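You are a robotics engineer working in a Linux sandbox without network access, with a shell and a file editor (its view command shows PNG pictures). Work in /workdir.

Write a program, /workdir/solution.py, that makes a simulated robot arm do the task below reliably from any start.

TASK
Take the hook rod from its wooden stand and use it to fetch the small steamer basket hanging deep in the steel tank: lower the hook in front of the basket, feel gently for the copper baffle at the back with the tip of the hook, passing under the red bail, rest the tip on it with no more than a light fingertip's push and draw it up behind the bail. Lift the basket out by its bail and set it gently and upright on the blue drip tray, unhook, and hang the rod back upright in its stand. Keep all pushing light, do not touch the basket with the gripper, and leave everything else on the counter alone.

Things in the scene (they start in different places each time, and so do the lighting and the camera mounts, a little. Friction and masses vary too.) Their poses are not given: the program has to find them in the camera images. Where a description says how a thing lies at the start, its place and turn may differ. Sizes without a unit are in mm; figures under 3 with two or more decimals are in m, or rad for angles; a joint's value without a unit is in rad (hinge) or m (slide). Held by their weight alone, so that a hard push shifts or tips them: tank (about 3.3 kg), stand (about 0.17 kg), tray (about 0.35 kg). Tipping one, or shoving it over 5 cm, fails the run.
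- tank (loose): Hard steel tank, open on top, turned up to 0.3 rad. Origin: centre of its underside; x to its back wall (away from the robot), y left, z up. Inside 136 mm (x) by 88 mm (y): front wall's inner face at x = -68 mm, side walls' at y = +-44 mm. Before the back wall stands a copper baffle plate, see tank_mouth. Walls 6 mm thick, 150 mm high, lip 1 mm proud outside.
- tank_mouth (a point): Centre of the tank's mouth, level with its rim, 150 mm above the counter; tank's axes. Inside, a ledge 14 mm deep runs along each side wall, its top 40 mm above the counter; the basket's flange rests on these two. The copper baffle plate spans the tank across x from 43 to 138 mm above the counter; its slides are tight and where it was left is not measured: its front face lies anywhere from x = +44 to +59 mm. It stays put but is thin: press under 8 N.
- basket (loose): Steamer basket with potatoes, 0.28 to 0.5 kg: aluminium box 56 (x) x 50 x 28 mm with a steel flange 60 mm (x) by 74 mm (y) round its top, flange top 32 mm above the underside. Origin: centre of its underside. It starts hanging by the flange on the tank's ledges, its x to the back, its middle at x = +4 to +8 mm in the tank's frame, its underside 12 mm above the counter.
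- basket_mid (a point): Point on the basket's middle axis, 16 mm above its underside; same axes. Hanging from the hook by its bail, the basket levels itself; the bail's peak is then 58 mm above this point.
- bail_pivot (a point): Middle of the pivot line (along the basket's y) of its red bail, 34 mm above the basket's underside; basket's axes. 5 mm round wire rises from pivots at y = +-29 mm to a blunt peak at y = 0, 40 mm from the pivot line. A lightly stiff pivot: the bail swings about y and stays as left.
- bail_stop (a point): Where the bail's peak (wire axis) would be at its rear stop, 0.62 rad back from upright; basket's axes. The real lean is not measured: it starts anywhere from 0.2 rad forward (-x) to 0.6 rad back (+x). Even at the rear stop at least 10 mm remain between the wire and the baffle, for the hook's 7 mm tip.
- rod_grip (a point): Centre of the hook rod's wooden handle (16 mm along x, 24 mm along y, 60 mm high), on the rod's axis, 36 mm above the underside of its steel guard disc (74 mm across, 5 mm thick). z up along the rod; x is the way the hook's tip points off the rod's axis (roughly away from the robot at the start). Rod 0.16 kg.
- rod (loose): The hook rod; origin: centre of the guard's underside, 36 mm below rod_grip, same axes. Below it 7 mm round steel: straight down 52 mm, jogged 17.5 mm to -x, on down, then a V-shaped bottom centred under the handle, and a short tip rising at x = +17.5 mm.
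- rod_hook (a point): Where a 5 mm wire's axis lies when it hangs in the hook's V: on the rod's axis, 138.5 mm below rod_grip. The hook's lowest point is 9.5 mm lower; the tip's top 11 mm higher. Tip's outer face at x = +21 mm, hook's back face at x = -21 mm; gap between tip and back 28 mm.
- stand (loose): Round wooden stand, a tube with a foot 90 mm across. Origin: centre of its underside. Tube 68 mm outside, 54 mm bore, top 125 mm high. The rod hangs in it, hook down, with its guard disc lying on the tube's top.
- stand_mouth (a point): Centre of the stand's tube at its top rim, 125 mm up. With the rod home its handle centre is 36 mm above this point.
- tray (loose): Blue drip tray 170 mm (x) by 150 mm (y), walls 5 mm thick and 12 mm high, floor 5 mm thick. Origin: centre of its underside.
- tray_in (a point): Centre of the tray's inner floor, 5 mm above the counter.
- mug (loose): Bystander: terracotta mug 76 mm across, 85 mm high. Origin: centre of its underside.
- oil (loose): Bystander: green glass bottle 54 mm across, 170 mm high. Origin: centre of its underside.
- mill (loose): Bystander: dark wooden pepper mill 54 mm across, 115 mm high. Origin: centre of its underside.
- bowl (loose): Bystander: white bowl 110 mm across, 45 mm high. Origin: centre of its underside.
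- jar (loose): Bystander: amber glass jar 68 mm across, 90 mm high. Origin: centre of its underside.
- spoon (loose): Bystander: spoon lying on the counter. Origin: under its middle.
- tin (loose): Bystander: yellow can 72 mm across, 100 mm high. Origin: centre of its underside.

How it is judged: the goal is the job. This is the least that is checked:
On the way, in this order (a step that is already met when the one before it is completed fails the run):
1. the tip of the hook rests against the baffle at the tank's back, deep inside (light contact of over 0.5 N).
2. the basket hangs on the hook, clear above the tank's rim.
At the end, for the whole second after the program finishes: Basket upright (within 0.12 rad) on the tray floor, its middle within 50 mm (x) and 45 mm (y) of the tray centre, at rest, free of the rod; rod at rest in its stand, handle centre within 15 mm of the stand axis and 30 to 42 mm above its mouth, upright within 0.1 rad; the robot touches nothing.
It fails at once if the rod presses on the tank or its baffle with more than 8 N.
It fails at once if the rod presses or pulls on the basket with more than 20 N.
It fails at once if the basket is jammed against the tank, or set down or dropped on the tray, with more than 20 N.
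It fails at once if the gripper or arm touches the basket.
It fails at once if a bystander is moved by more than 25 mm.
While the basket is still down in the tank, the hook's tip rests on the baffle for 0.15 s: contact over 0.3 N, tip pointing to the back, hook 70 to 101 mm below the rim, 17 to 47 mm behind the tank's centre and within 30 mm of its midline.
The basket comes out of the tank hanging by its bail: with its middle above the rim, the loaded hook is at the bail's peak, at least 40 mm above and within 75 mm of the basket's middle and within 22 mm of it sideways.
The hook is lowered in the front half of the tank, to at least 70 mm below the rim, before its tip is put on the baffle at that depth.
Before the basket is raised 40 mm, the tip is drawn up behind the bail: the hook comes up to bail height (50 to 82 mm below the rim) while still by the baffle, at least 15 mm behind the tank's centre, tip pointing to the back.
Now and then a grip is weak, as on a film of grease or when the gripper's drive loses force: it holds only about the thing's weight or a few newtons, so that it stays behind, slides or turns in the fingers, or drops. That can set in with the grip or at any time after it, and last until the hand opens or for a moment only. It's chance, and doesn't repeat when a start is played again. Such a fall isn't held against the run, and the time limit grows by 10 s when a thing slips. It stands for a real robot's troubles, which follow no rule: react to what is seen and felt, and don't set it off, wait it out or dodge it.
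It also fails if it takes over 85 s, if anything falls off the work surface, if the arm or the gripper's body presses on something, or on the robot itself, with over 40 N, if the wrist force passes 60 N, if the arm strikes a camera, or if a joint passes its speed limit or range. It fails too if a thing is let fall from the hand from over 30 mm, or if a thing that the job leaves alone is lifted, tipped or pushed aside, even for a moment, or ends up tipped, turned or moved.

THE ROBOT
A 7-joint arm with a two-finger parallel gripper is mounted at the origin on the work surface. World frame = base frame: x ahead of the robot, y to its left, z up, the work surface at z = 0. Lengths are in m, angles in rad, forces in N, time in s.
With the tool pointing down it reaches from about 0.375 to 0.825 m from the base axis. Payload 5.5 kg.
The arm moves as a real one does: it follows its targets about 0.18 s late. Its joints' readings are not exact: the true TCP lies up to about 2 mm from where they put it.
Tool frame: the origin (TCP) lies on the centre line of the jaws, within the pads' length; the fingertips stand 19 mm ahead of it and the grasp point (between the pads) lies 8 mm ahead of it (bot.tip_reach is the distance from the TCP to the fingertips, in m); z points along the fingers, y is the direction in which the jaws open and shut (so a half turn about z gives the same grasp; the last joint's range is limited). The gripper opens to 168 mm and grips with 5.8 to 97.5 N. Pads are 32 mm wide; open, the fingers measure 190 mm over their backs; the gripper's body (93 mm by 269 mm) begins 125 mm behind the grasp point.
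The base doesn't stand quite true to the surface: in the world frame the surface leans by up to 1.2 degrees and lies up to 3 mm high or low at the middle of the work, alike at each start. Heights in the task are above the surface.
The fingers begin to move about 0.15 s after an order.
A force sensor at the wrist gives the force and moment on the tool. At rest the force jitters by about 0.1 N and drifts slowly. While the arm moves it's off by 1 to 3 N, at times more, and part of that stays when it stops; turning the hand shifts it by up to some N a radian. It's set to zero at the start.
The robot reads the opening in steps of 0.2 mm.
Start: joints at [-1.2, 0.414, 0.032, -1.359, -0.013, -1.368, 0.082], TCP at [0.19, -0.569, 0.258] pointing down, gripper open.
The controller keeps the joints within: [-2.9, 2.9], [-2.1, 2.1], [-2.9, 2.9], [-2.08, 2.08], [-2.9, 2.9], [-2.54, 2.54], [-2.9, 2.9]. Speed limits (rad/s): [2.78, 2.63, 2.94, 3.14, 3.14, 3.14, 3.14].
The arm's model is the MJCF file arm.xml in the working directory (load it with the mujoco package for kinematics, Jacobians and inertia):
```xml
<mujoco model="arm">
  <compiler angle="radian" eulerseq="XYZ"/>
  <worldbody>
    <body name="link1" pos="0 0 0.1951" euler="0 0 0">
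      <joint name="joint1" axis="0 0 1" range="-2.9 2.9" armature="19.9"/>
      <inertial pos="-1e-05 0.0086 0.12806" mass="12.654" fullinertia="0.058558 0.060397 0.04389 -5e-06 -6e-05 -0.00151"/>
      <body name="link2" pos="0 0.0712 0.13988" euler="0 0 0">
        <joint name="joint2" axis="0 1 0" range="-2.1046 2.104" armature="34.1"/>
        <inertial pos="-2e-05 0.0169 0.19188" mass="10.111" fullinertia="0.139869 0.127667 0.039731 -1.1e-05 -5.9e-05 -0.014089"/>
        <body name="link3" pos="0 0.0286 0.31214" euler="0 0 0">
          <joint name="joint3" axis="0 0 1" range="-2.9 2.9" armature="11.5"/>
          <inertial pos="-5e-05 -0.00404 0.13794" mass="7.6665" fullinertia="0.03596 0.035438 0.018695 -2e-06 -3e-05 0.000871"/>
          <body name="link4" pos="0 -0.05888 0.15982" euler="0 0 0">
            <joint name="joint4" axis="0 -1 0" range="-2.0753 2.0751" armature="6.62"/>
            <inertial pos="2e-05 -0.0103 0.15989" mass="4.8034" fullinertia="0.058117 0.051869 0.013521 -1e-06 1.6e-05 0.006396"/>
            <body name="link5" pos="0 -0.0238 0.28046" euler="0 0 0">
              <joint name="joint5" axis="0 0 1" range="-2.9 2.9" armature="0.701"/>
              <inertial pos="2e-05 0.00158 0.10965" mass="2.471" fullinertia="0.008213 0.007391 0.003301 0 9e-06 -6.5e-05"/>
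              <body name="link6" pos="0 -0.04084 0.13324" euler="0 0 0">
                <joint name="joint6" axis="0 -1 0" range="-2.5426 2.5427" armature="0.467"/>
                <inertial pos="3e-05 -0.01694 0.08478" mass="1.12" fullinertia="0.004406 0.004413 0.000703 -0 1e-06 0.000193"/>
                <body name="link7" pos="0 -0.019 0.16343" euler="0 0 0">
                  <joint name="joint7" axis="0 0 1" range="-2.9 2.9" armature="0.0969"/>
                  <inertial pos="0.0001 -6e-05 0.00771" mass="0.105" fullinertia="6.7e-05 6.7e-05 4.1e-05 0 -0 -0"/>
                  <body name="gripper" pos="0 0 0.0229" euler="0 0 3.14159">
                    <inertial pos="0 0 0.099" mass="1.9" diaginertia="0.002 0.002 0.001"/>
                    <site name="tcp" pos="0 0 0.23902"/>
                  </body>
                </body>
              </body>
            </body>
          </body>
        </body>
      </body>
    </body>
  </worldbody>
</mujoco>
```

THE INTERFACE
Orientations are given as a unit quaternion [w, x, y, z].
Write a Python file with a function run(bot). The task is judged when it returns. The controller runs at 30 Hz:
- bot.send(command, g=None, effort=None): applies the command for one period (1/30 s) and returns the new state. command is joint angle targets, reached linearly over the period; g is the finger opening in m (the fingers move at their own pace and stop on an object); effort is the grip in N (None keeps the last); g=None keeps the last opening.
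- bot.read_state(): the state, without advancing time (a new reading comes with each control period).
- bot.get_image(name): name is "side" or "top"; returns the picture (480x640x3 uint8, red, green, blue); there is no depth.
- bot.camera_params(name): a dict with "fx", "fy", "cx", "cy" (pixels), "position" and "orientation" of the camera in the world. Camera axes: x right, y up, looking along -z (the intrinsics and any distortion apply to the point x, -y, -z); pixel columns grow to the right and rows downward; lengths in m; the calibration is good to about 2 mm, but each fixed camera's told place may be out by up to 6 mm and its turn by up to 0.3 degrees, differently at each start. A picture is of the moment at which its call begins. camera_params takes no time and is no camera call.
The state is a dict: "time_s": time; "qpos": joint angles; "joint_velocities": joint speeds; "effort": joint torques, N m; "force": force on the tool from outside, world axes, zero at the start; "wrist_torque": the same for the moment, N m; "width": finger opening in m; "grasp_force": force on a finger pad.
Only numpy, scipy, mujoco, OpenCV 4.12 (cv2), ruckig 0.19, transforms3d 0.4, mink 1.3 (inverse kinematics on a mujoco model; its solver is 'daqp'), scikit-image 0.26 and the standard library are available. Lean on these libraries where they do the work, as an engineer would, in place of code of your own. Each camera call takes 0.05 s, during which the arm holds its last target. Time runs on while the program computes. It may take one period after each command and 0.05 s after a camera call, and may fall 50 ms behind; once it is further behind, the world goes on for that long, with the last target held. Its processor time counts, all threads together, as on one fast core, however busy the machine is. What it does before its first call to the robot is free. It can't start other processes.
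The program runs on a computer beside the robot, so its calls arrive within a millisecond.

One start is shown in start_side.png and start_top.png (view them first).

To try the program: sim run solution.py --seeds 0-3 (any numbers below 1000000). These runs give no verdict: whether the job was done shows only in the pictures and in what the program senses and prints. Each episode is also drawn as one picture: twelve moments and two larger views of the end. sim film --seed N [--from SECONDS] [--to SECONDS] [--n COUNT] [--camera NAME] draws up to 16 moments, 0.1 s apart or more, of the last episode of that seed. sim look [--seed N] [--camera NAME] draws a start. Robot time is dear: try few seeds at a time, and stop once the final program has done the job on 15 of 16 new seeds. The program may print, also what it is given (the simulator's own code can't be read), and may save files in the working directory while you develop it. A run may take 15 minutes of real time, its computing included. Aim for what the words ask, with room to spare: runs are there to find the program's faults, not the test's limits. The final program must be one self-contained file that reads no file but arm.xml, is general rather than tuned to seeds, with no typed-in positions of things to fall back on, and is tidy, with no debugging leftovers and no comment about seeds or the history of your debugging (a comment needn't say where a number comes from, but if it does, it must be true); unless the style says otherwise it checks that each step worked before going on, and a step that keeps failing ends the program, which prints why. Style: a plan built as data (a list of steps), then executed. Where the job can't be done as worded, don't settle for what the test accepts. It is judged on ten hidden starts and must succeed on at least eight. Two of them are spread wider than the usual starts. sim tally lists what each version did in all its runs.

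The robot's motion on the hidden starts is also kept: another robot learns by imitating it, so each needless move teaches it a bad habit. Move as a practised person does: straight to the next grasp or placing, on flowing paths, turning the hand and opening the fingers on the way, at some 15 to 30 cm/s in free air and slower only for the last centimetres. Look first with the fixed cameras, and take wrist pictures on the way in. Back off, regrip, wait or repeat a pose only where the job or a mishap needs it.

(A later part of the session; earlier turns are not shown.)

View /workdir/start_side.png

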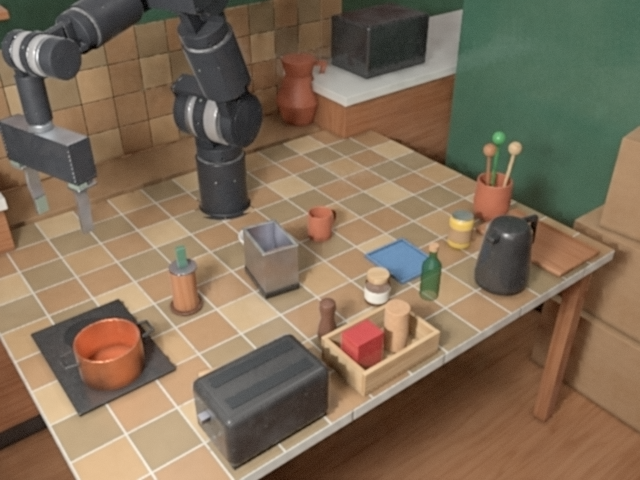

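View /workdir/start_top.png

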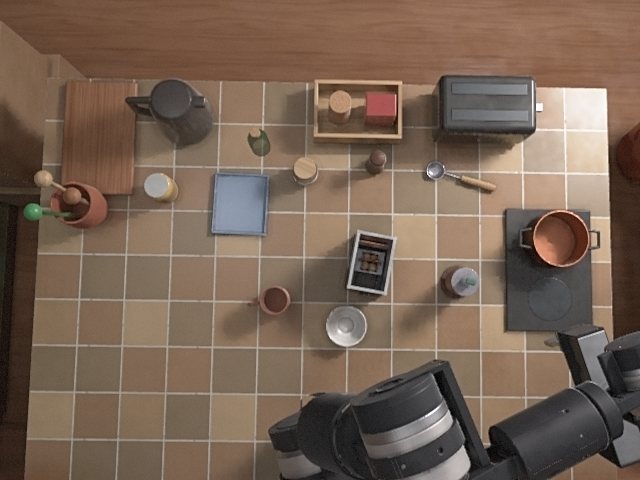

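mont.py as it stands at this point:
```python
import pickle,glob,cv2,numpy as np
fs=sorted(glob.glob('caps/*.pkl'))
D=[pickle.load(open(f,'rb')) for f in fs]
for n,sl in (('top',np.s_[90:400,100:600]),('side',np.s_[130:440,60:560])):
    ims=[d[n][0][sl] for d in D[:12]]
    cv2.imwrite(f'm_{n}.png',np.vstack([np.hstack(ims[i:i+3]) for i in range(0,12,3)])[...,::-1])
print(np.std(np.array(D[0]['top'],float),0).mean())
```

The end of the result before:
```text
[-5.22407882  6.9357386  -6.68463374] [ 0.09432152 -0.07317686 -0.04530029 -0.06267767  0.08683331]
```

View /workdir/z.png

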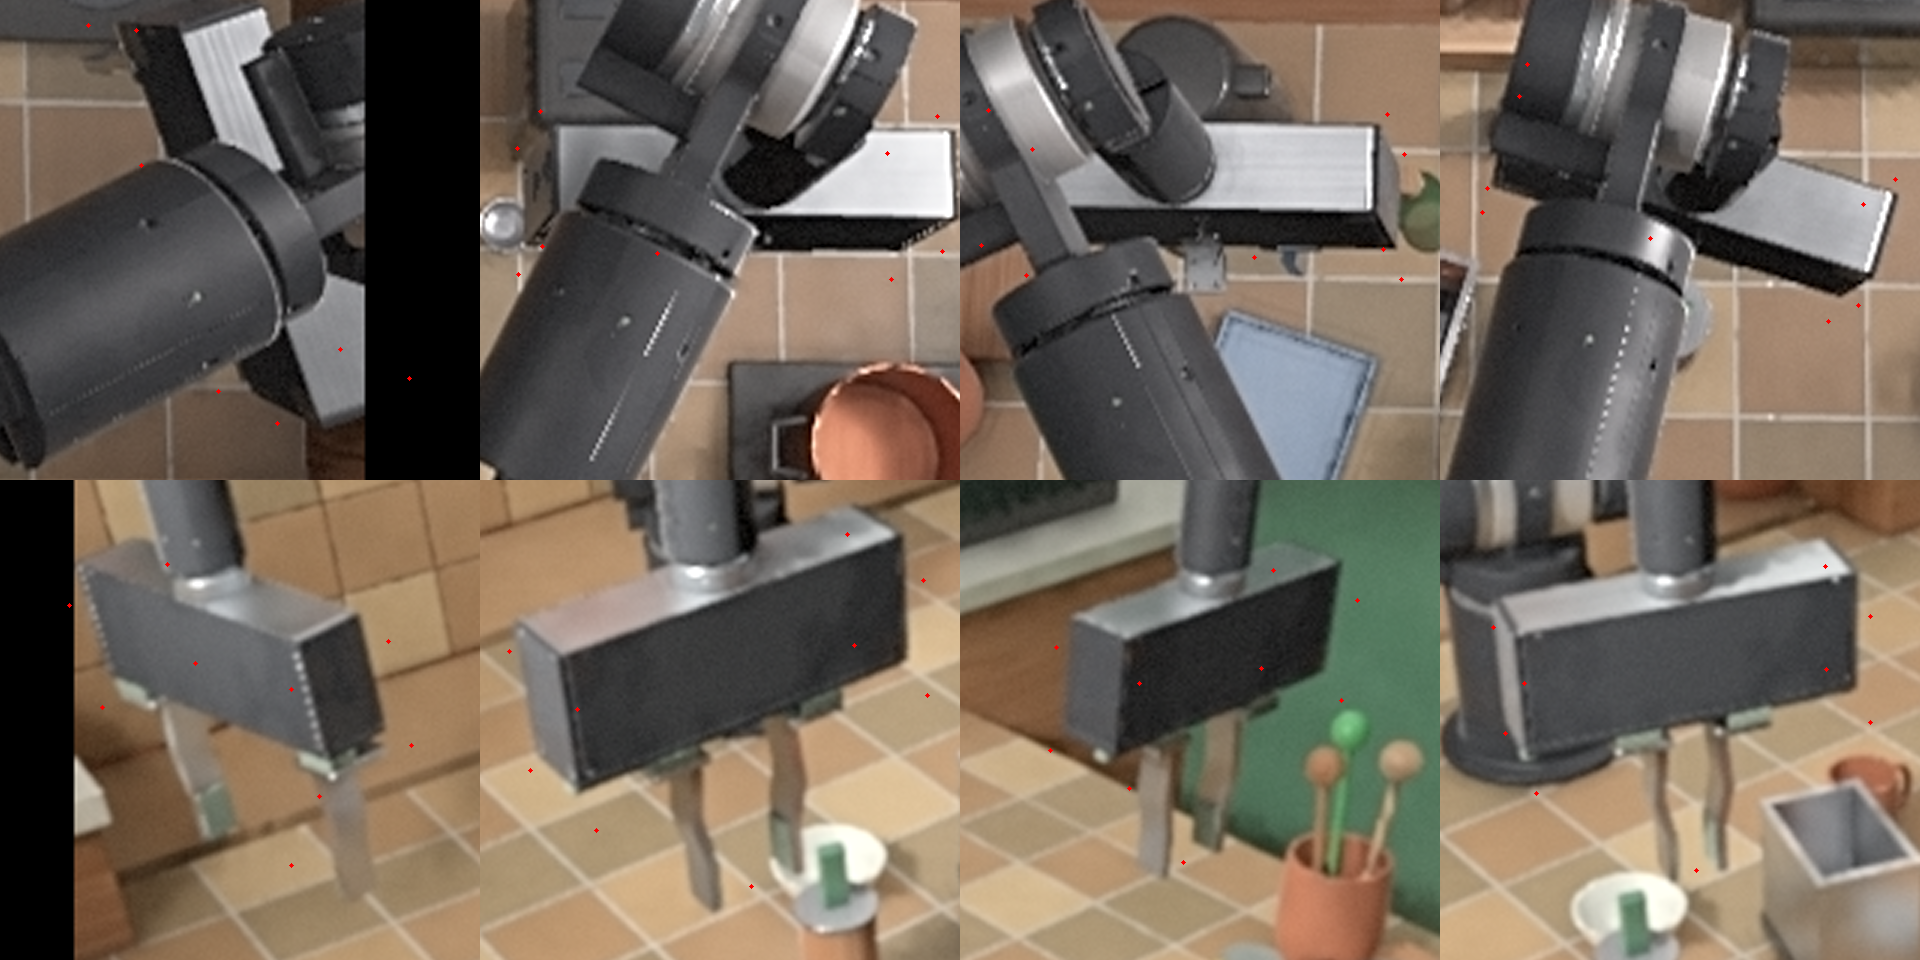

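```bash
cd /workdir; cat > p1.py <<'E'
"""Fetch the steamer basket from the tank with the hook rod and set it on the drip tray."""
import itertools
from collections import deque, namedtuple

import cv2
import mink
import mujoco
import numpy as np
import ruckig
from scipy.optimize import least_squares
from scipy.spatial.transform import Rotation

cv2.setNumThreads(1)

# All planning is done in the counter's frame: the base frame, levelled to the counter.
# The counter in the base frame, z = a + b x + c y, from fingertip touches at five places.
COUNTER_PLANE = (-0.0052, 0.0069, -0.0067)

RIM_Z = 0.150                      # tank
STAND_Z = 0.125
GUARD_R = 0.037                    # rod; heights are from the handle's centre
GUARD_Z = -0.036
HOOK_Z = -0.1385
HANDLE = np.array([0.016, 0.024, 0.060])
# The gripper's visible housing in the hand's frame, fitted to pictures of it.
HOUSING_SIZE = np.array([0.060, 0.265, 0.105])
HOUSING_CENTRE = np.array([0.0, 0.0, 0.184])


class StepFailed(Exception):
    """A step did not have the effect it should have had."""


# ------------------------------------------------------------------ geometry

def pose(position=(0, 0, 0), yaw=0.0, pitch=0.0, roll=0.0):
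    """Homogeneous transform: turned by yaw about z, then pitch about y, then roll about x."""
    T = np.eye(4)
    T[:3, :3] = cv2.Rodrigues(np.array([0.0, 0.0, yaw]))[0]
    if pitch or roll:
        T[:3, :3] = T[:3, :3] @ Rotation.from_euler("YX", [pitch, roll]).as_matrix()
    T[:3, 3] = position
    return T


def apply(T, points):
    return np.asarray(points) @ T[:3, :3].T + T[:3, 3]


def yaw_of(T):
    return np.arctan2(T[1, 0], T[0, 0])


BASE_FROM_COUNTER = pose((0, 0, COUNTER_PLANE[0]), 0.0, -COUNTER_PLANE[1], COUNTER_PLANE[2])
COUNTER_FROM_BASE = np.linalg.inv(BASE_FROM_COUNTER)


# A model outline is an array of short straight pieces, shape (n, 2 ends, 3).

def line(a, b, step):
    n = max(1, round(np.linalg.norm(np.subtract(b, a)) / step))
    knots = np.linspace(a, b, 10 * n + 3)[1:-1:10]
    return np.stack([knots[:-1], knots[1:]], 1)


def rectangle(sx, sy, z, step):
    c = [(sx * i / 2, sy * j / 2, z) for i, j in ((1, 1), (-1, 1), (-1, -1), (1, -1))]
    return np.concatenate([line(c[k - 1], c[k], step) for k in range(4)])


def circle(radius, z, n):
    a = np.linspace(0, 2 * np.pi, n + 1)
    r = radius / np.cos(np.pi / n) ** (2 / 3)
    knots = np.c_[r * np.cos(a), r * np.sin(a), np.full(n + 1, z)]
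    return np.stack([knots[:-1], knots[1:]], 1)


def box_edges(size, centre, eye, step):
    """The edges of a box that face the point eye."""
    half, pieces = np.asarray(size) / 2, []
    for k, si, sj in itertools.product(range(3), (-1, 1), (-1, 1)):
        i, j = (k + 1) % 3, (k + 2) % 3
        if si * (eye - centre)[i] > half[i] or sj * (eye - centre)[j] > half[j]:
            a = np.zeros(3)
            a[i], a[j] = si * half[i], sj * half[j]
            along = np.eye(3)[k] * half[k]
            pieces.append(line(centre + a - along, centre + a + along, step))
    return np.concatenate(pieces)


def disc_outline(radius, low, high, eye, n=20):
    """The silhouette of a flat disc between two heights, seen from the point eye above it."""
    pieces = circle(radius, high, n)
    middle = pieces.mean(1)[:, :2]
    pieces[(middle * (eye[:2] - middle)).sum(1) > 0, :, 2] = low
    return pieces


# ------------------------------------------------------------------ vision

class Camera:
    """A pinhole camera in the counter's frame; fix is a correction to its turn and place."""

    def __init__(self, params):
        T = pose(params["position"])
        T[:3, :3] = Rotation.from_quat(params["orientation"], scalar_first=True).as_matrix()
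        T = COUNTER_FROM_BASE @ T
        self.axes, self.position = T[:3, :3] * [1, -1, -1], T[:3, 3]
        self.focal = np.array([params["fx"], params["fy"]])
        self.centre = np.array([params["cx"], params["cy"]])

    def project(self, points, fix):
        p = (points - self.position - fix[3:]) @ (self.axes @ cv2.Rodrigues(fix[:3])[0])
        return self.centre + self.focal * p[..., :2] / p[..., 2:]


def sample(image, uv):
    """Bilinear samples of a float image at pixel positions of any shape."""
    flat = uv.reshape(len(uv), -1, 2).astype(np.float32)
    out = cv2.remap(image, flat, None, cv2.INTER_LINEAR, borderMode=cv2.BORDER_REPLICATE)
    return out.reshape(uv.shape[:-1] + image.shape[2:])


def normals_of(uv):
    along = uv[:, 1] - uv[:, 0]
    return along[:, ::-1] * [1, -1] / (np.linalg.norm(along, axis=1, keepdims=True) + 1e-9)


def edge_profiles(image, uv, reach):
    """Edge strength across each piece of an outline, at half-pixel offsets out to reach."""
    offsets = np.arange(-reach, reach + 0.1, 0.5)
    wide = np.arange(-reach - 0.5, reach + 0.6, 0.5)
    along = np.linspace(uv[:, 0], uv[:, 1], 5, axis=1)
    colours = sample(image, along[:, :, None] + wide[:, None] * normals_of(uv)[:, None, None])
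    colours = colours.mean(1).reshape(len(uv), len(wide), -1)
    return offsets, np.linalg.norm(colours[:, 2:] - colours[:, :-2], axis=2)


def best_shift(image, uv, reach):
    """The image shift that lays the whole outline on edges."""
    offsets, strength = edge_profiles(image, uv, 1.5 * reach + 1)
    grid = np.arange(-reach, reach + 0.1, 0.5)
    shifts = np.stack(np.meshgrid(grid, grid), -1).reshape(-1, 2)
    index = np.rint((normals_of(uv) @ shifts.T - offsets[0]) * 2).astype(int)
    return shifts[np.take_along_axis(np.sqrt(strength), index, 1).sum(0).argmax()]


def snap(image, uv, reach=2.0):
    """The edge point found across each piece of an outline, and whether it is a clear one."""
    offsets, strength = edge_profiles(image, uv, reach)
    peak = (strength * np.exp(-0.5 * (offsets / reach) ** 2)).argmax(1)
    rows, last = np.arange(len(uv)), len(offsets) - 2
    peak = np.clip(peak, 1, last)
    for _ in range(2):
        peak = np.clip(peak + np.argmax([strength[rows, peak + k] for k in (-1, 0, 1)], 0) - 1, 1, last)
    a, b, c = (strength[rows, peak + k] for k in (-1, 0, 1))
    offset = offsets[peak] + 0.25 * (a - c) / np.minimum(a - 2 * b + c, -1e-6)
    middle = uv.mean(1)
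    inside = ((middle > 4) & (middle < np.array(image.shape[1::-1]) - 5)).all(1)
    return middle + offset[:, None] * normals_of(uv), (b >= a) & (b >= c) & (b > 8) & inside


def soften(residual, scale=0.5):
    """Residuals whose squares sum to the Cauchy loss."""
    return np.sign(residual) * scale * np.sqrt(np.log1p((residual / scale) ** 2))


def greenness(image):
    r, g, b = np.moveaxis(image, -1, 0)
    return (g - np.maximum(r, b)) / (g + 20)


# A picture: the camera's name, the float image and the hand's pose at that moment.
Picture = namedtuple("Picture", "camera image hand")
# An outline to be matched in a picture; place maps the estimated values to the model's pose.
Outline = namedtuple("Outline", "picture pieces place weight")


class Scene:
    """One running estimate of where the things are and how far each camera is out."""

    TOP, SIDE = slice(0, 6), slice(6, 12)
    TANK, STAND, TRAY, ROD_YAW, LEVEL = slice(12, 15), slice(15, 17), slice(17, 20), 20, 21
    SPREAD = 2 * ([0.003] * 3 + [0.0035] * 3) + [0.02, 0.02, 0.1, 0.02, 0.02, 0.02, 0.02, 0.1, 0.2, 0.001]
    GRID = 0.002
    AREA = np.array([[0.25, -0.60], [0.95, 0.60]])

    def __init__(self, bot):
        self.cameras = {name: Camera(bot.camera_params(name)) for name in ("top", "side")}
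        self.values = np.zeros(len(self.SPREAD))
        self.certainty = np.diag(1 / np.array(self.SPREAD))

    def project(self, camera, points, values=None):
        values = self.values if values is None else values
        return self.cameras[camera].project(points, values[self.TOP if camera == "top" else self.SIDE])

    def eye(self, picture, T):
        """The camera's place in the frame T."""
        return apply(np.linalg.inv(T), self.cameras[picture.camera].position)

    def tank(self, values=None):
        v = self.values if values is None else values
        return pose((*v[self.TANK][:2], v[self.LEVEL]), v[self.TANK][2])

    def tray(self, values=None):
        v = self.values if values is None else values
        return pose((*v[self.TRAY][:2], v[self.LEVEL]), v[self.TRAY][2])

    def rod_at_home(self, values=None):
        v = self.values if values is None else values
        return pose((*v[self.STAND], v[self.LEVEL] + STAND_Z - GUARD_Z), v[self.ROD_YAW])

    # First sight: search plan views made from the top picture.

    def plan_view(self, picture, z):
        x, y = (np.arange(lo, hi, self.GRID) for lo, hi in self.AREA.T)
        points = np.stack(np.meshgrid(x, y, [z], indexing="ij"), -1)[:, :, 0]
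        return sample(picture.image, self.project(picture.camera, points))

    def search(self, view, shape, yaws, name, least):
        """Place and turn at which the pattern shape(x, y) best matches a plan view."""
        half, best = 60, (-1.0,)
        grid = np.stack(np.meshgrid(*[np.arange(-half, half + 1) * self.GRID] * 2, [0.0], indexing="ij"), -1)[:, :, 0]
        for yaw in yaws:
            local = apply(pose(yaw=-yaw), grid)
            pattern = shape(abs(local[..., 0]), abs(local[..., 1])).astype(np.float32)
            score = cv2.matchTemplate(view, pattern, cv2.TM_CCOEFF_NORMED)
            cell = np.unravel_index(score.argmax(), score.shape)
            best = max(best, (score[cell], *(self.AREA[0] + (np.array(cell) + half) * self.GRID), yaw))
        if best[0] < least:
            raise StepFailed(f"the {name} is not to be seen")
        return best[1:]

    def find_tank(self, top):
        def bright_rim(x, y):
            inset = np.minimum(0.075 - x, 0.051 - y)
            return 2.0 * (inset > 0) - 3.0 * (inset > 0.007)

        view = self.plan_view(top, RIM_Z).min(2)
        self.values[self.TANK] = self.search(view, bright_rim, np.arange(-0.48, 0.5, 0.08), "tank", 0.25)

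    def find_tray(self, top):
        view = self.plan_view(top, 0.012)
        blue = np.clip((view[..., 2] - view[..., 0]) / (view[..., 2] + 20), 0, 0.15)
        blue += np.indices(blue.shape).sum(0) % 2 * 0.01
        self.values[self.TRAY] = self.search(blue, lambda x, y: (x < 0.085) & (y < 0.075),
                                             np.arange(-0.6, 0.61, 0.15), "tray", 0.5)

    def find_rod(self, top):
        """The green patch that has a light grey disc round it."""
        green = greenness(self.plan_view(top, STAND_Z + 0.05)) > 0.04
        _, _, stats, centres = cv2.connectedComponentsWithStats(green.astype(np.uint8))
        ring = np.concatenate([circle(r, STAND_Z + 0.005, 24)[:, 0] for r in (0.024, 0.030)])
        best = (0.0,)
        for area, centre in zip(stats[1:, cv2.CC_STAT_AREA], centres[1:]):
            if 30 < area < 350:
                xy = self.AREA[0] + centre[::-1] * self.GRID
                c = sample(top.image, self.project("top", ring + [*xy, 0])[None])[0]
                best = max(best, (np.mean((c[:, 2] > 0.88 * c.max(1)) & (c[:, 2] > 50)), *xy))
        if best[0] < 0.4:
            raise StepFailed("the rod is not to be seen in its stand")
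        self.values[self.STAND] = best[1:]

    # Outlines for the fine fit.

    def housing_outline(self, picture, weight=1.0):
        pieces = box_edges(HOUSING_SIZE, HOUSING_CENTRE, self.eye(picture, picture.hand), 0.018)
        if picture.camera == "top":
            middle = pieces.mean(1)
            pieces = pieces[abs(middle[:, 1]) > 0.06]
        return Outline(picture, pieces, lambda values: picture.hand, weight)

    def tank_outline(self, picture):
        pieces = [rectangle(0.150, 0.102, RIM_Z, 0.02), rectangle(0.136, 0.088, RIM_Z, 0.02)]
        if picture.camera == "side":
            walls = box_edges((0.148, 0.100, 0.12), np.array([0, 0, 0.08]), self.eye(picture, self.tank()), 0.015)
            pieces.append(walls[walls[:, 0, 2] != walls[:, 1, 2]])
        return Outline(picture, np.concatenate(pieces), self.tank, 1.0)

    def guard_outline(self, picture):
        eye = self.eye(picture, self.rod_at_home())
        return Outline(picture, disc_outline(GUARD_R, GUARD_Z, GUARD_Z + 0.005, eye), self.rod_at_home, 1.0)

    def match(self, outline, values, reach):
        """Edge points for an outline, after first sliding it over the picture by up to reach."""
        picture = outline.picture
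        uv = self.project(picture.camera, apply(outline.place(values), outline.pieces), values)
        if reach:
            uv = uv + best_shift(picture.image, uv, reach)
        found, clear = snap(picture.image, uv)
        return outline, outline.pieces.mean(1)[clear], found[clear], normals_of(uv)[clear]

    def misfit(self, match, values):
        outline, points, found, normals = match
        uv = self.project(outline.picture.camera, apply(outline.place(values), points), values)
        return ((uv - found) * normals).sum(1)

    def refine(self, outlines, reaches):
        """Fold the outlines into the estimate; returns for each the share that lies on edges."""
        prior, values = self.values, self.values
        for reach in reaches:
            matches = [self.match(outline, values, reach) for outline in outlines]

            def residuals(v):
                edges = [m[0].weight * soften(self.misfit(m, v), 2.0 if reach else 0.5) for m in matches]
                return np.concatenate([self.certainty @ (v - prior)] + edges)

            fit = least_squares(residuals, values, x_scale=self.SPREAD, method="trf", max_nfev=5, ftol=1e-2)
            values = fit.x
        self.values, self.certainty = values, np.linalg.qr(fit.jac, mode="r")
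        self.last = matches
        return [np.sum(abs(self.misfit(m, values)) < 0.8) / len(m[0].pieces) for m in matches]
E
cat > dv.py <<'E'
import pickle,glob,cv2,numpy as np,mujoco,time
np.set_printoptions(precision=2,suppress=True,linewidth=170)
class B:
    def __init__(s,c): s.c=c
    def camera_params(s,n): return s.c[n]
m=mujoco.MjModel.from_xml_path('arm.xml'); d=mujoco.MjData(m)
def hand(S,q):
    d.qpos[:]=q;mujoco.mj_kinematics(m,d);T=np.eye(4);T[:3,3]=d.site_xpos[0];T[:3,:3]=d.site_xmat[0].reshape(3,3)*[1,-1,-1]
    return S.COUNTER_FROM_BASE@T
Q0=[-1.1995,0.41457,0.03216,-1.35975,-0.01313,-1.36839,0.0815]
def draw(S,sc,mt,size=320,v=None):
    o,pts,found,nr=mt; v=sc.values if v is None else v
    uv=sc.project(o.picture.camera,S.apply(o.place(v),o.pieces),v)
    lo,hi=uv.reshape(-1,2).min(0),uv.reshape(-1,2).max(0);k=size/((hi-lo).max()+14);c0=(lo+hi)/2-size/2/k
    im=cv2.warpAffine(np.clip(o.picture.image,0,255).astype('u1'),np.array([[k,0,-k*c0[0]],[0,k,-k*c0[1]]]),(size,size),flags=cv2.INTER_CUBIC)
    for a,b in ((uv-c0)*k*16).astype(int): cv2.line(im,tuple(a),tuple(b),(255,0,0),1,cv2.LINE_AA,4)
    for a in ((found-c0)*k).round().astype(int): cv2.circle(im,tuple(a),1,(0,255,255),-1)
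    return im
def grid(fn,ims,n):
    ims=ims+[ims[0]*0]*(-len(ims)%n)
    cv2.imwrite(fn,np.vstack([np.hstack(ims[i:i+n]) for i in range(0,len(ims),n)])[...,::-1])
E
cat > fitbox.py <<'E'
from dv import *
import p1 as S
from scipy.optimize import least_squares
log,pics,cp=pickle.load(open('probe.pkl','rb'))
sc=S.Scene(B(cp))
P=[S.Picture(n,p[k].astype('f4'),hand(S,p[0]['qpos'])) for p in pics for k,n in((1,'top'),(2,'side'))]
v=sc.values.copy()
for it in range(7):
    ms=[sc.match(sc.housing_outline(p),v,6 if it<3 else 0) for p in P]
    sz,ce=S.HOUSING_SIZE.copy(),S.HOUSING_CENTRE.copy()
    def res(x):
        vv=np.r_[x[:12],np.zeros(10)]
        return np.concatenate([x[:12]/sc.SPREAD[:12]]+[S.soften(sc.misfit((o,(p-ce)/sz*x[12:15]+x[15:18],f,n),vv),2 if it<3 else .5) for o,p,f,n in ms])
    f=least_squares(res,np.r_[v[:12],sz,ce],x_scale=.003);x=f.x
    v[:12]=x[:12];S.HOUSING_SIZE[:]=x[12:15];S.HOUSING_CENTRE[:]=x[15:]
    print(x*1e3,np.median(abs(f.fun)))
print(np.sqrt(np.diag(np.linalg.inv(f.jac.T@f.jac)))*1e3)
sc.values=v
grid('z.png',[draw(S,sc,sc.match(sc.housing_outline(p),v,0)) for p in P[:2]+P[6:]],6)
E
python fitbox.py
```

View /workdir/z.png

```text
[  0.9   -1.18  -2.91  -0.5   -3.17  -3.11  -4.55   0.76  -0.58   3.13   0.53   2.96  59.15 265.38 102.62   1.18  -0.24 183.73] 0.37585478400917405
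[  1.58  -1.23  -2.59  -1.12  -3.27  -2.35  -4.42   0.68  -0.45   3.26   0.35   2.23  58.83 265.67 102.48   1.37  -0.51 183.27] 0.3661508306967604
[  2.01  -1.37  -2.33  -1.38  -3.73  -2.54  -4.29   0.8   -0.38   3.5   -0.2    2.41  58.76 265.64 102.51   1.59  -0.75 183.56] 0.37306126270391565
[  1.4   -0.2   -2.3   -1.88  -0.96  -1.42  -3.93   2.02  -0.31   0.17  -0.52   1.39  58.61 266.5  101.64   0.41  -0.02 183.71] 0.2678389267360697
[  1.33  -0.1   -2.21  -1.81  -0.73  -1.37  -3.92   1.96  -0.3    0.24  -0.42   1.35  58.64 266.5  101.61   0.4   -0.01 183.7 ] 0.2729997248580307
[  1.23  -0.07  -2.13  -1.68  -0.67  -1.32  -3.91   1.94  -0.27   0.29  -0.44   1.3   58.69 266.5  101.61   0.4   -0.04 183.67] 0.27399214814970146
[  1.35  -0.11  -2.09  -1.81  -0.73  -1.33  -3.91   1.94  -0.27   0.28  -0.45   1.3   58.64 266.52 101.6    0.4   -0.04 183.66] 0.27155811800565094
[1.05 1.32 0.57 1.48 1.83 2.61 0.84 0.87 0.52 1.49 1.28 2.61 0.29 0.36 0.34 0.49 0.48 2.65]
```

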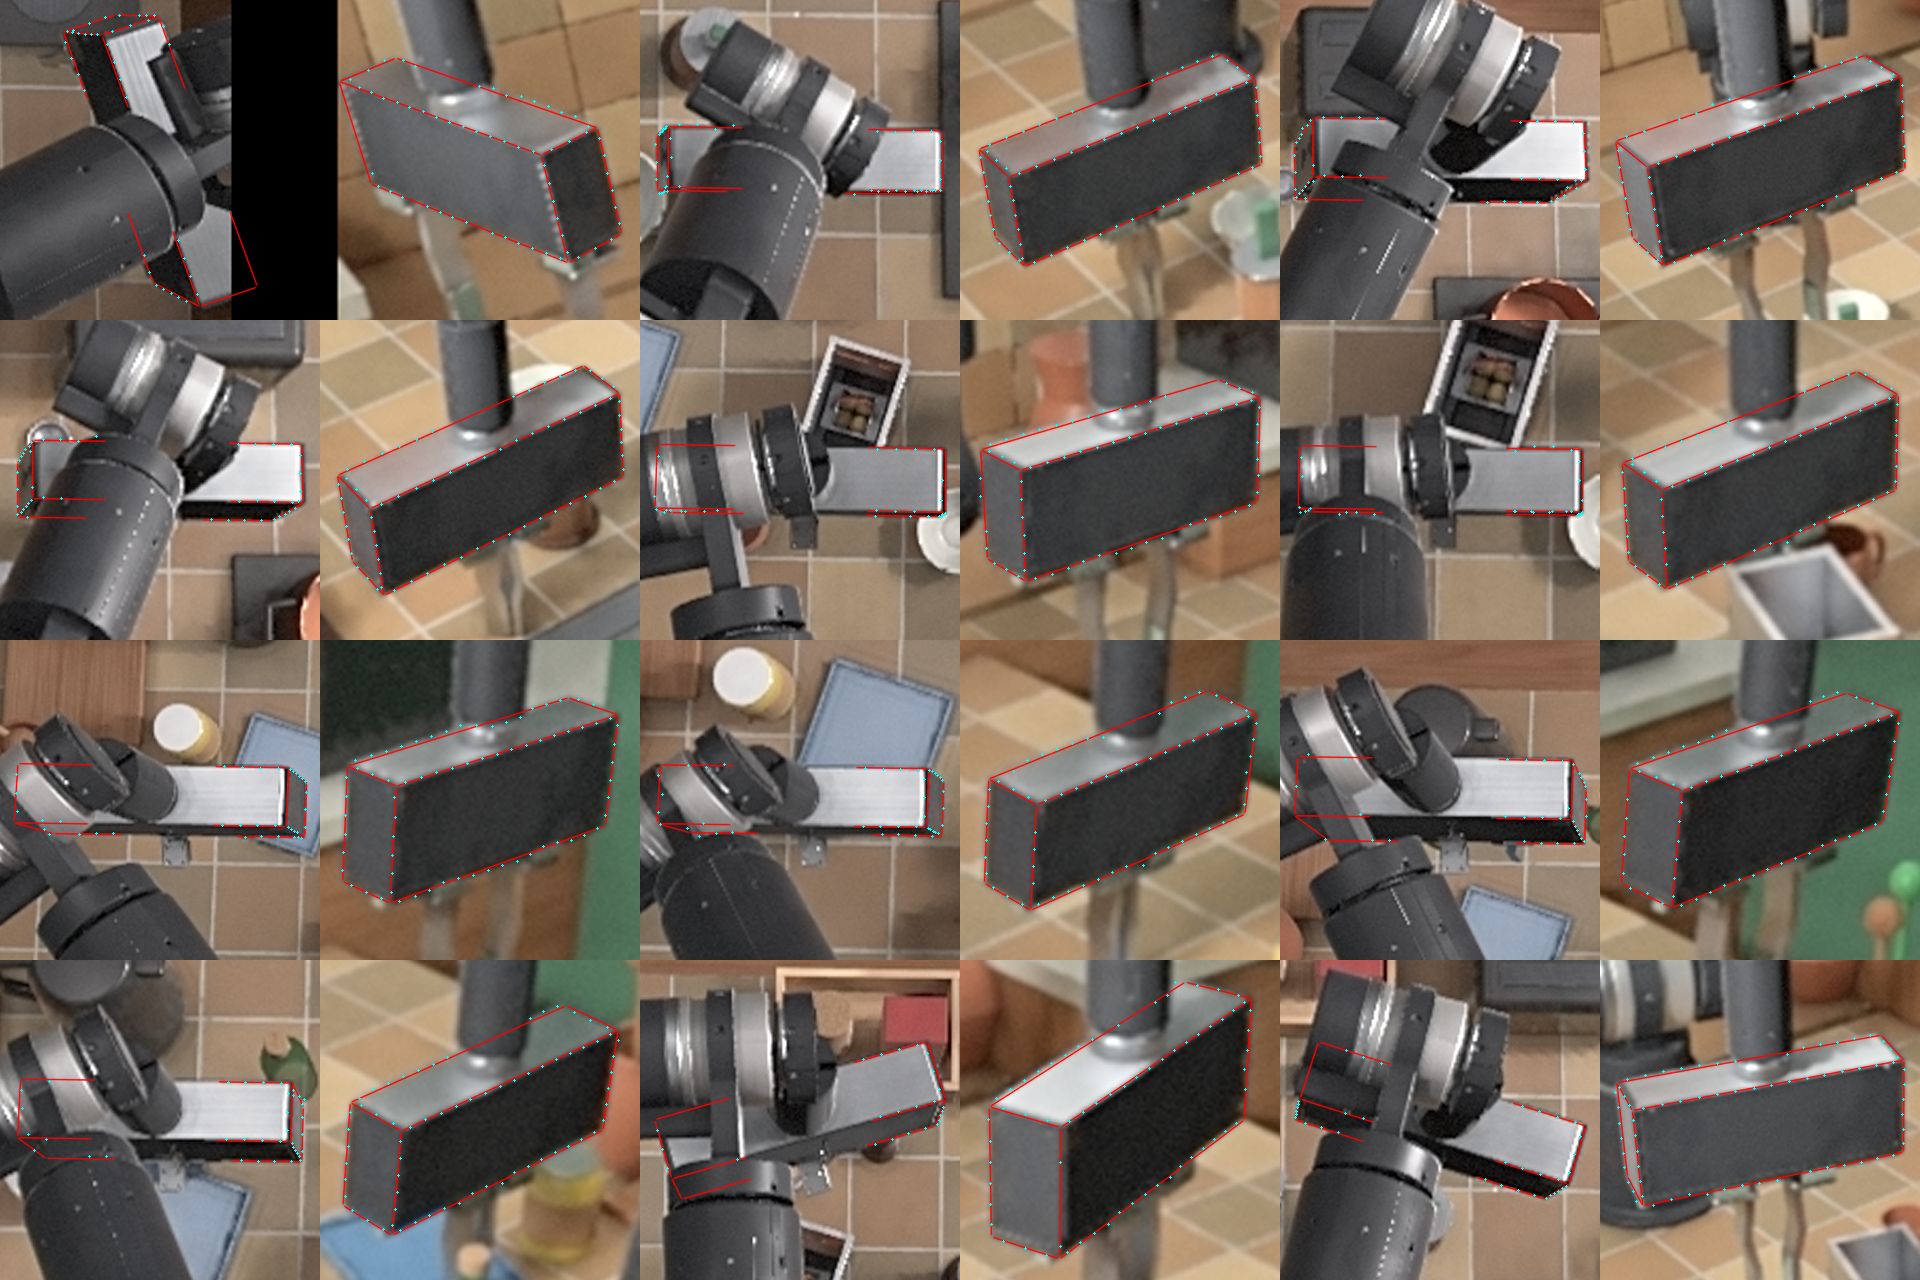

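```bash
cd /workdir; python - <<'E'
s=open('p1.py').read()
s=s.replace("[0.060, 0.265, 0.105]","[0.0586, 0.2665, 0.1016]").replace("0.0, 0.184]","0.0, 0.1837]")
s=s.replace('''    def housing_outline(self, picture, weight=1.0):
''','''    def housing_outline(self, picture, end=-1, weight=1.0):
        """From above, the wrist hides all but one end of the housing: the left (1) or right (-1)."""
''').replace('''            middle = pieces.mean(1)
            pieces = pieces[abs(middle[:, 1]) > 0.06]''','''            pieces = pieces[end * pieces[:, :, 1].mean(1) > 0.06]''')
s=s.replace('''    def match(self''','''    def handle_misfit(self, pictures, T):
        """Residuals between the green patch in the pictures and the handle's silhouette, as a function of its pose."""
        corners = np.array(list(itertools.product((-0.5, 0.5), repeat=3))) * HANDLE
        patches = []
        for picture in pictures:
            uv = self.project(picture.camera, apply(T, corners))
            spans = [np.arange(lo - 4, hi + 5) for lo, hi in zip(uv.min(0).round(), uv.max(0).round())]
            pixels = np.stack(np.meshgrid(*spans), -1)
            r, g, b = np.moveaxis(sample(picture.image, pixels), -1, 0)
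            green = np.clip(2 * g - r - b, 0, None).ravel()
            patches.append((picture.camera, pixels.reshape(-1, 2), green / np.percentile(green, 92)))

        def residuals(place):
            out = []
            for camera, pixels, green in patches:
                uv = self.project(camera, apply(place, corners))
                hull = uv[cv2.convexHull(uv.astype(np.float32), returnPoints=False)[:, 0]]
                normals = normals_of(np.stack([hull, np.roll(hull, -1, 0)], 1))
                outside = pixels @ normals.T - (hull * normals).sum(1)
                out.append(1 / (1 + np.exp(np.minimum(outside.max(1) / 0.6, 30))) - np.minimum(green, 1))
            return np.concatenate(out)

        return residuals

    def match(self''')
open('p1.py','w').write(s)
E
cat > t1.py <<'E'
from dv import *
import p1 as S
from scipy.optimize import least_squares
D=[pickle.load(open(f,'rb')) for f in sorted(glob.glob('caps/*.pkl'))]
ims=[];L=[];ims2=[]
S.Scene.SPREAD[-1]=.005
for d_ in D:
    t0=time.process_time()
    sc=S.Scene(B({n:d_[n+'_p'] for n in('top','side')}))
    top,side=[S.Picture(n,d_[n][0].astype('f4'),hand(S,Q0)) for n in('top','side')]
    sc.find_tank(top);sc.find_tray(top);sc.find_rod(top);t1=time.process_time()
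    q0=sc.refine([sc.tank_outline(top),sc.guard_outline(top)],(3,3,0)); l0=sc.last
    q=sc.refine([sc.tank_outline(side),sc.guard_outline(side),sc.housing_outline(side,1,.5),sc.housing_outline(top,1,.5)],(8,3,0))
    t2=time.process_time()
    T=sc.rod_at_home(); ys=[]
    for ps in ([top],[side],[top,side]):
        r=sc.handle_misfit(ps,T)
        f=least_squares(lambda x:np.r_[r(S.pose(T[:3,3]+[x[0],x[1],x[3]],x[2])),x[3]*300],[0,0,0,0.],x_scale=[.001,.001,.05,.001]);ys.append(f.x[2])
    print('%.2f %.2f'%(t1-t0,t2-t1),np.array(q0+q),sc.values[12:20],'lev %.1f'%(sc.values[21]*1e3),np.array(ys),f.x[[0,1,3]]*1e3)
    L.append(sc.values*1e3)
    ims+=[draw(S,sc,m,240) for m in l0+sc.last[:2]]
    T=S.pose(T[:3,3]+[f.x[0],f.x[1],f.x[3]],f.x[2])
    for p in (top,side): ims2.append(draw(S,sc,sc.match(S.Outline(p,S.box_edges(S.HANDLE,np.zeros(3),sc.eye(p,T),.004),lambda v:T,1),sc.values,0),240))
L=np.array(L);print(L.mean(0)[[*range(12),21]],L.std(0)[[*range(12),21]],sep='\n')
grid('z.png',ims,8);grid('z2.png',ims2,8)
E
python t1.py
```

View /workdir/z.png

View /workdir/z2.png

```text
0.14 0.06 [0.92 0.8  0.6  0.55 0.68 0.5 ] [ 0.63 -0.06  0.27  0.62 -0.21  0.46  0.15  0.  ] lev -3.1 [0.06 0.52 0.46] [ 0.79 -0.84  3.11]
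0.12 0.06 [1.   0.95 0.65 0.65 0.68 0.7 ] [ 0.54  0.01 -0.29  0.55 -0.23  0.59  0.34 -0.3 ] lev -1.6 [ 0.   -0.37 -0.37] [ 2.21 -1.58  1.62]
0.12 0.07 [0.98 0.95 0.68 0.65 0.65 0.93] [ 0.55  0.09  0.05  0.58 -0.37  0.42  0.37  0.  ] lev -5.5 [-0.05 -0.47 -0.45] [ 1.37 -0.94  3.86]
0.12 0.06 [0.83 1.   0.65 0.35 0.68 0.9 ] [ 0.5   0.05 -0.25  0.55 -0.32  0.51  0.37 -0.15] lev -2.1 [ 0.03 -0.36 -0.01] [ 1.7  -1.13  3.65]
0.12 0.06 [0.96 1.   0.75 0.75 0.61 0.87] [ 0.57 -0.   -0.25  0.57 -0.19  0.51  0.22  0.  ] lev -2.6 [0.12 0.48 0.42] [ 0.4  -1.71  5.24]
0.12 0.06 [1.   0.95 0.72 0.6  0.82 0.73] [ 0.62  0.1  -0.13  0.52  0.36  0.58 -0.25 -0.15] lev -3.7 [-0.25  0.01 -0.34] [ 0.74 -4.15  2.81]
0.12 0.06 [1.   0.8  0.67 0.55 0.67 0.67] [ 0.46 -0.07 -0.08  0.48  0.22  0.53 -0.28  0.15] lev -5.5 [-0.22  0.14 -0.24] [ 0.58 -0.38  0.61]
0.12 0.06 [0.98 1.   0.65 0.65 0.71 0.83] [ 0.53  0.15 -0.16  0.51 -0.34  0.44  0.33 -0.15] lev -3.6 [0.12 0.27 0.14] [ 1.22 -1.96  3.27]
0.12 0.06 [0.83 1.   0.64 0.85 0.74 0.13] [ 0.52  0.04  0.17  0.5   0.29  0.44 -0.38 -0.15] lev -4.2 [0.27 0.18 0.12] [ 0.23 -1.    0.43]
0.12 0.07 [0.98 0.95 0.61 0.35 0.64 0.7 ] [ 0.61  0.    0.17  0.59  0.37  0.55 -0.37 -0.3 ] lev -2.4 [-0.02 -0.23 -0.15] [-0.17 -2.    4.43]
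0.12 0.06 [0.85 1.   0.67 0.7  0.67 0.83] [ 0.6  -0.07 -0.21  0.5  -0.34  0.42  0.28 -0.15] lev -4.5 [ 0.25 -0.23  0.33] [ 0.67 -2.64  4.58]
0.12 0.06 [0.94 0.95 0.75 0.75 0.72 0.9 ] [ 0.57  0.08 -0.28  0.42  0.32  0.54 -0.35  0.  ] lev -2.1 [0.11 0.22 0.12] [-0.03 -0.87  1.92]
0.13 0.06 [0.98 1.   0.6  0.2  0.79 0.5 ] [ 0.57 -0.06 -0.19  0.61 -0.28  0.46  0.15  0.  ] lev -3.8 [ 0.09 -0.03  0.29] [ 1.42 -1.04  0.36]
0.12 0.07 [1.   0.85 0.61 0.65 0.68 0.73] [ 0.56  0.15 -0.14  0.55 -0.35  0.43  0.37  0.15] lev -2.3 [-0.47  0.   -0.18] [ 0.51 -0.74  3.  ]
[ 0.08  0.39  0.01  0.02 -0.35  0.15 -0.64  0.49 -1.29  0.85 -0.48 -0.69 -3.34]
[1.27 1.46 0.89 1.14 1.31 1.05 1.31 1.8  1.55 1.   1.31 0.97 1.2 ]
```

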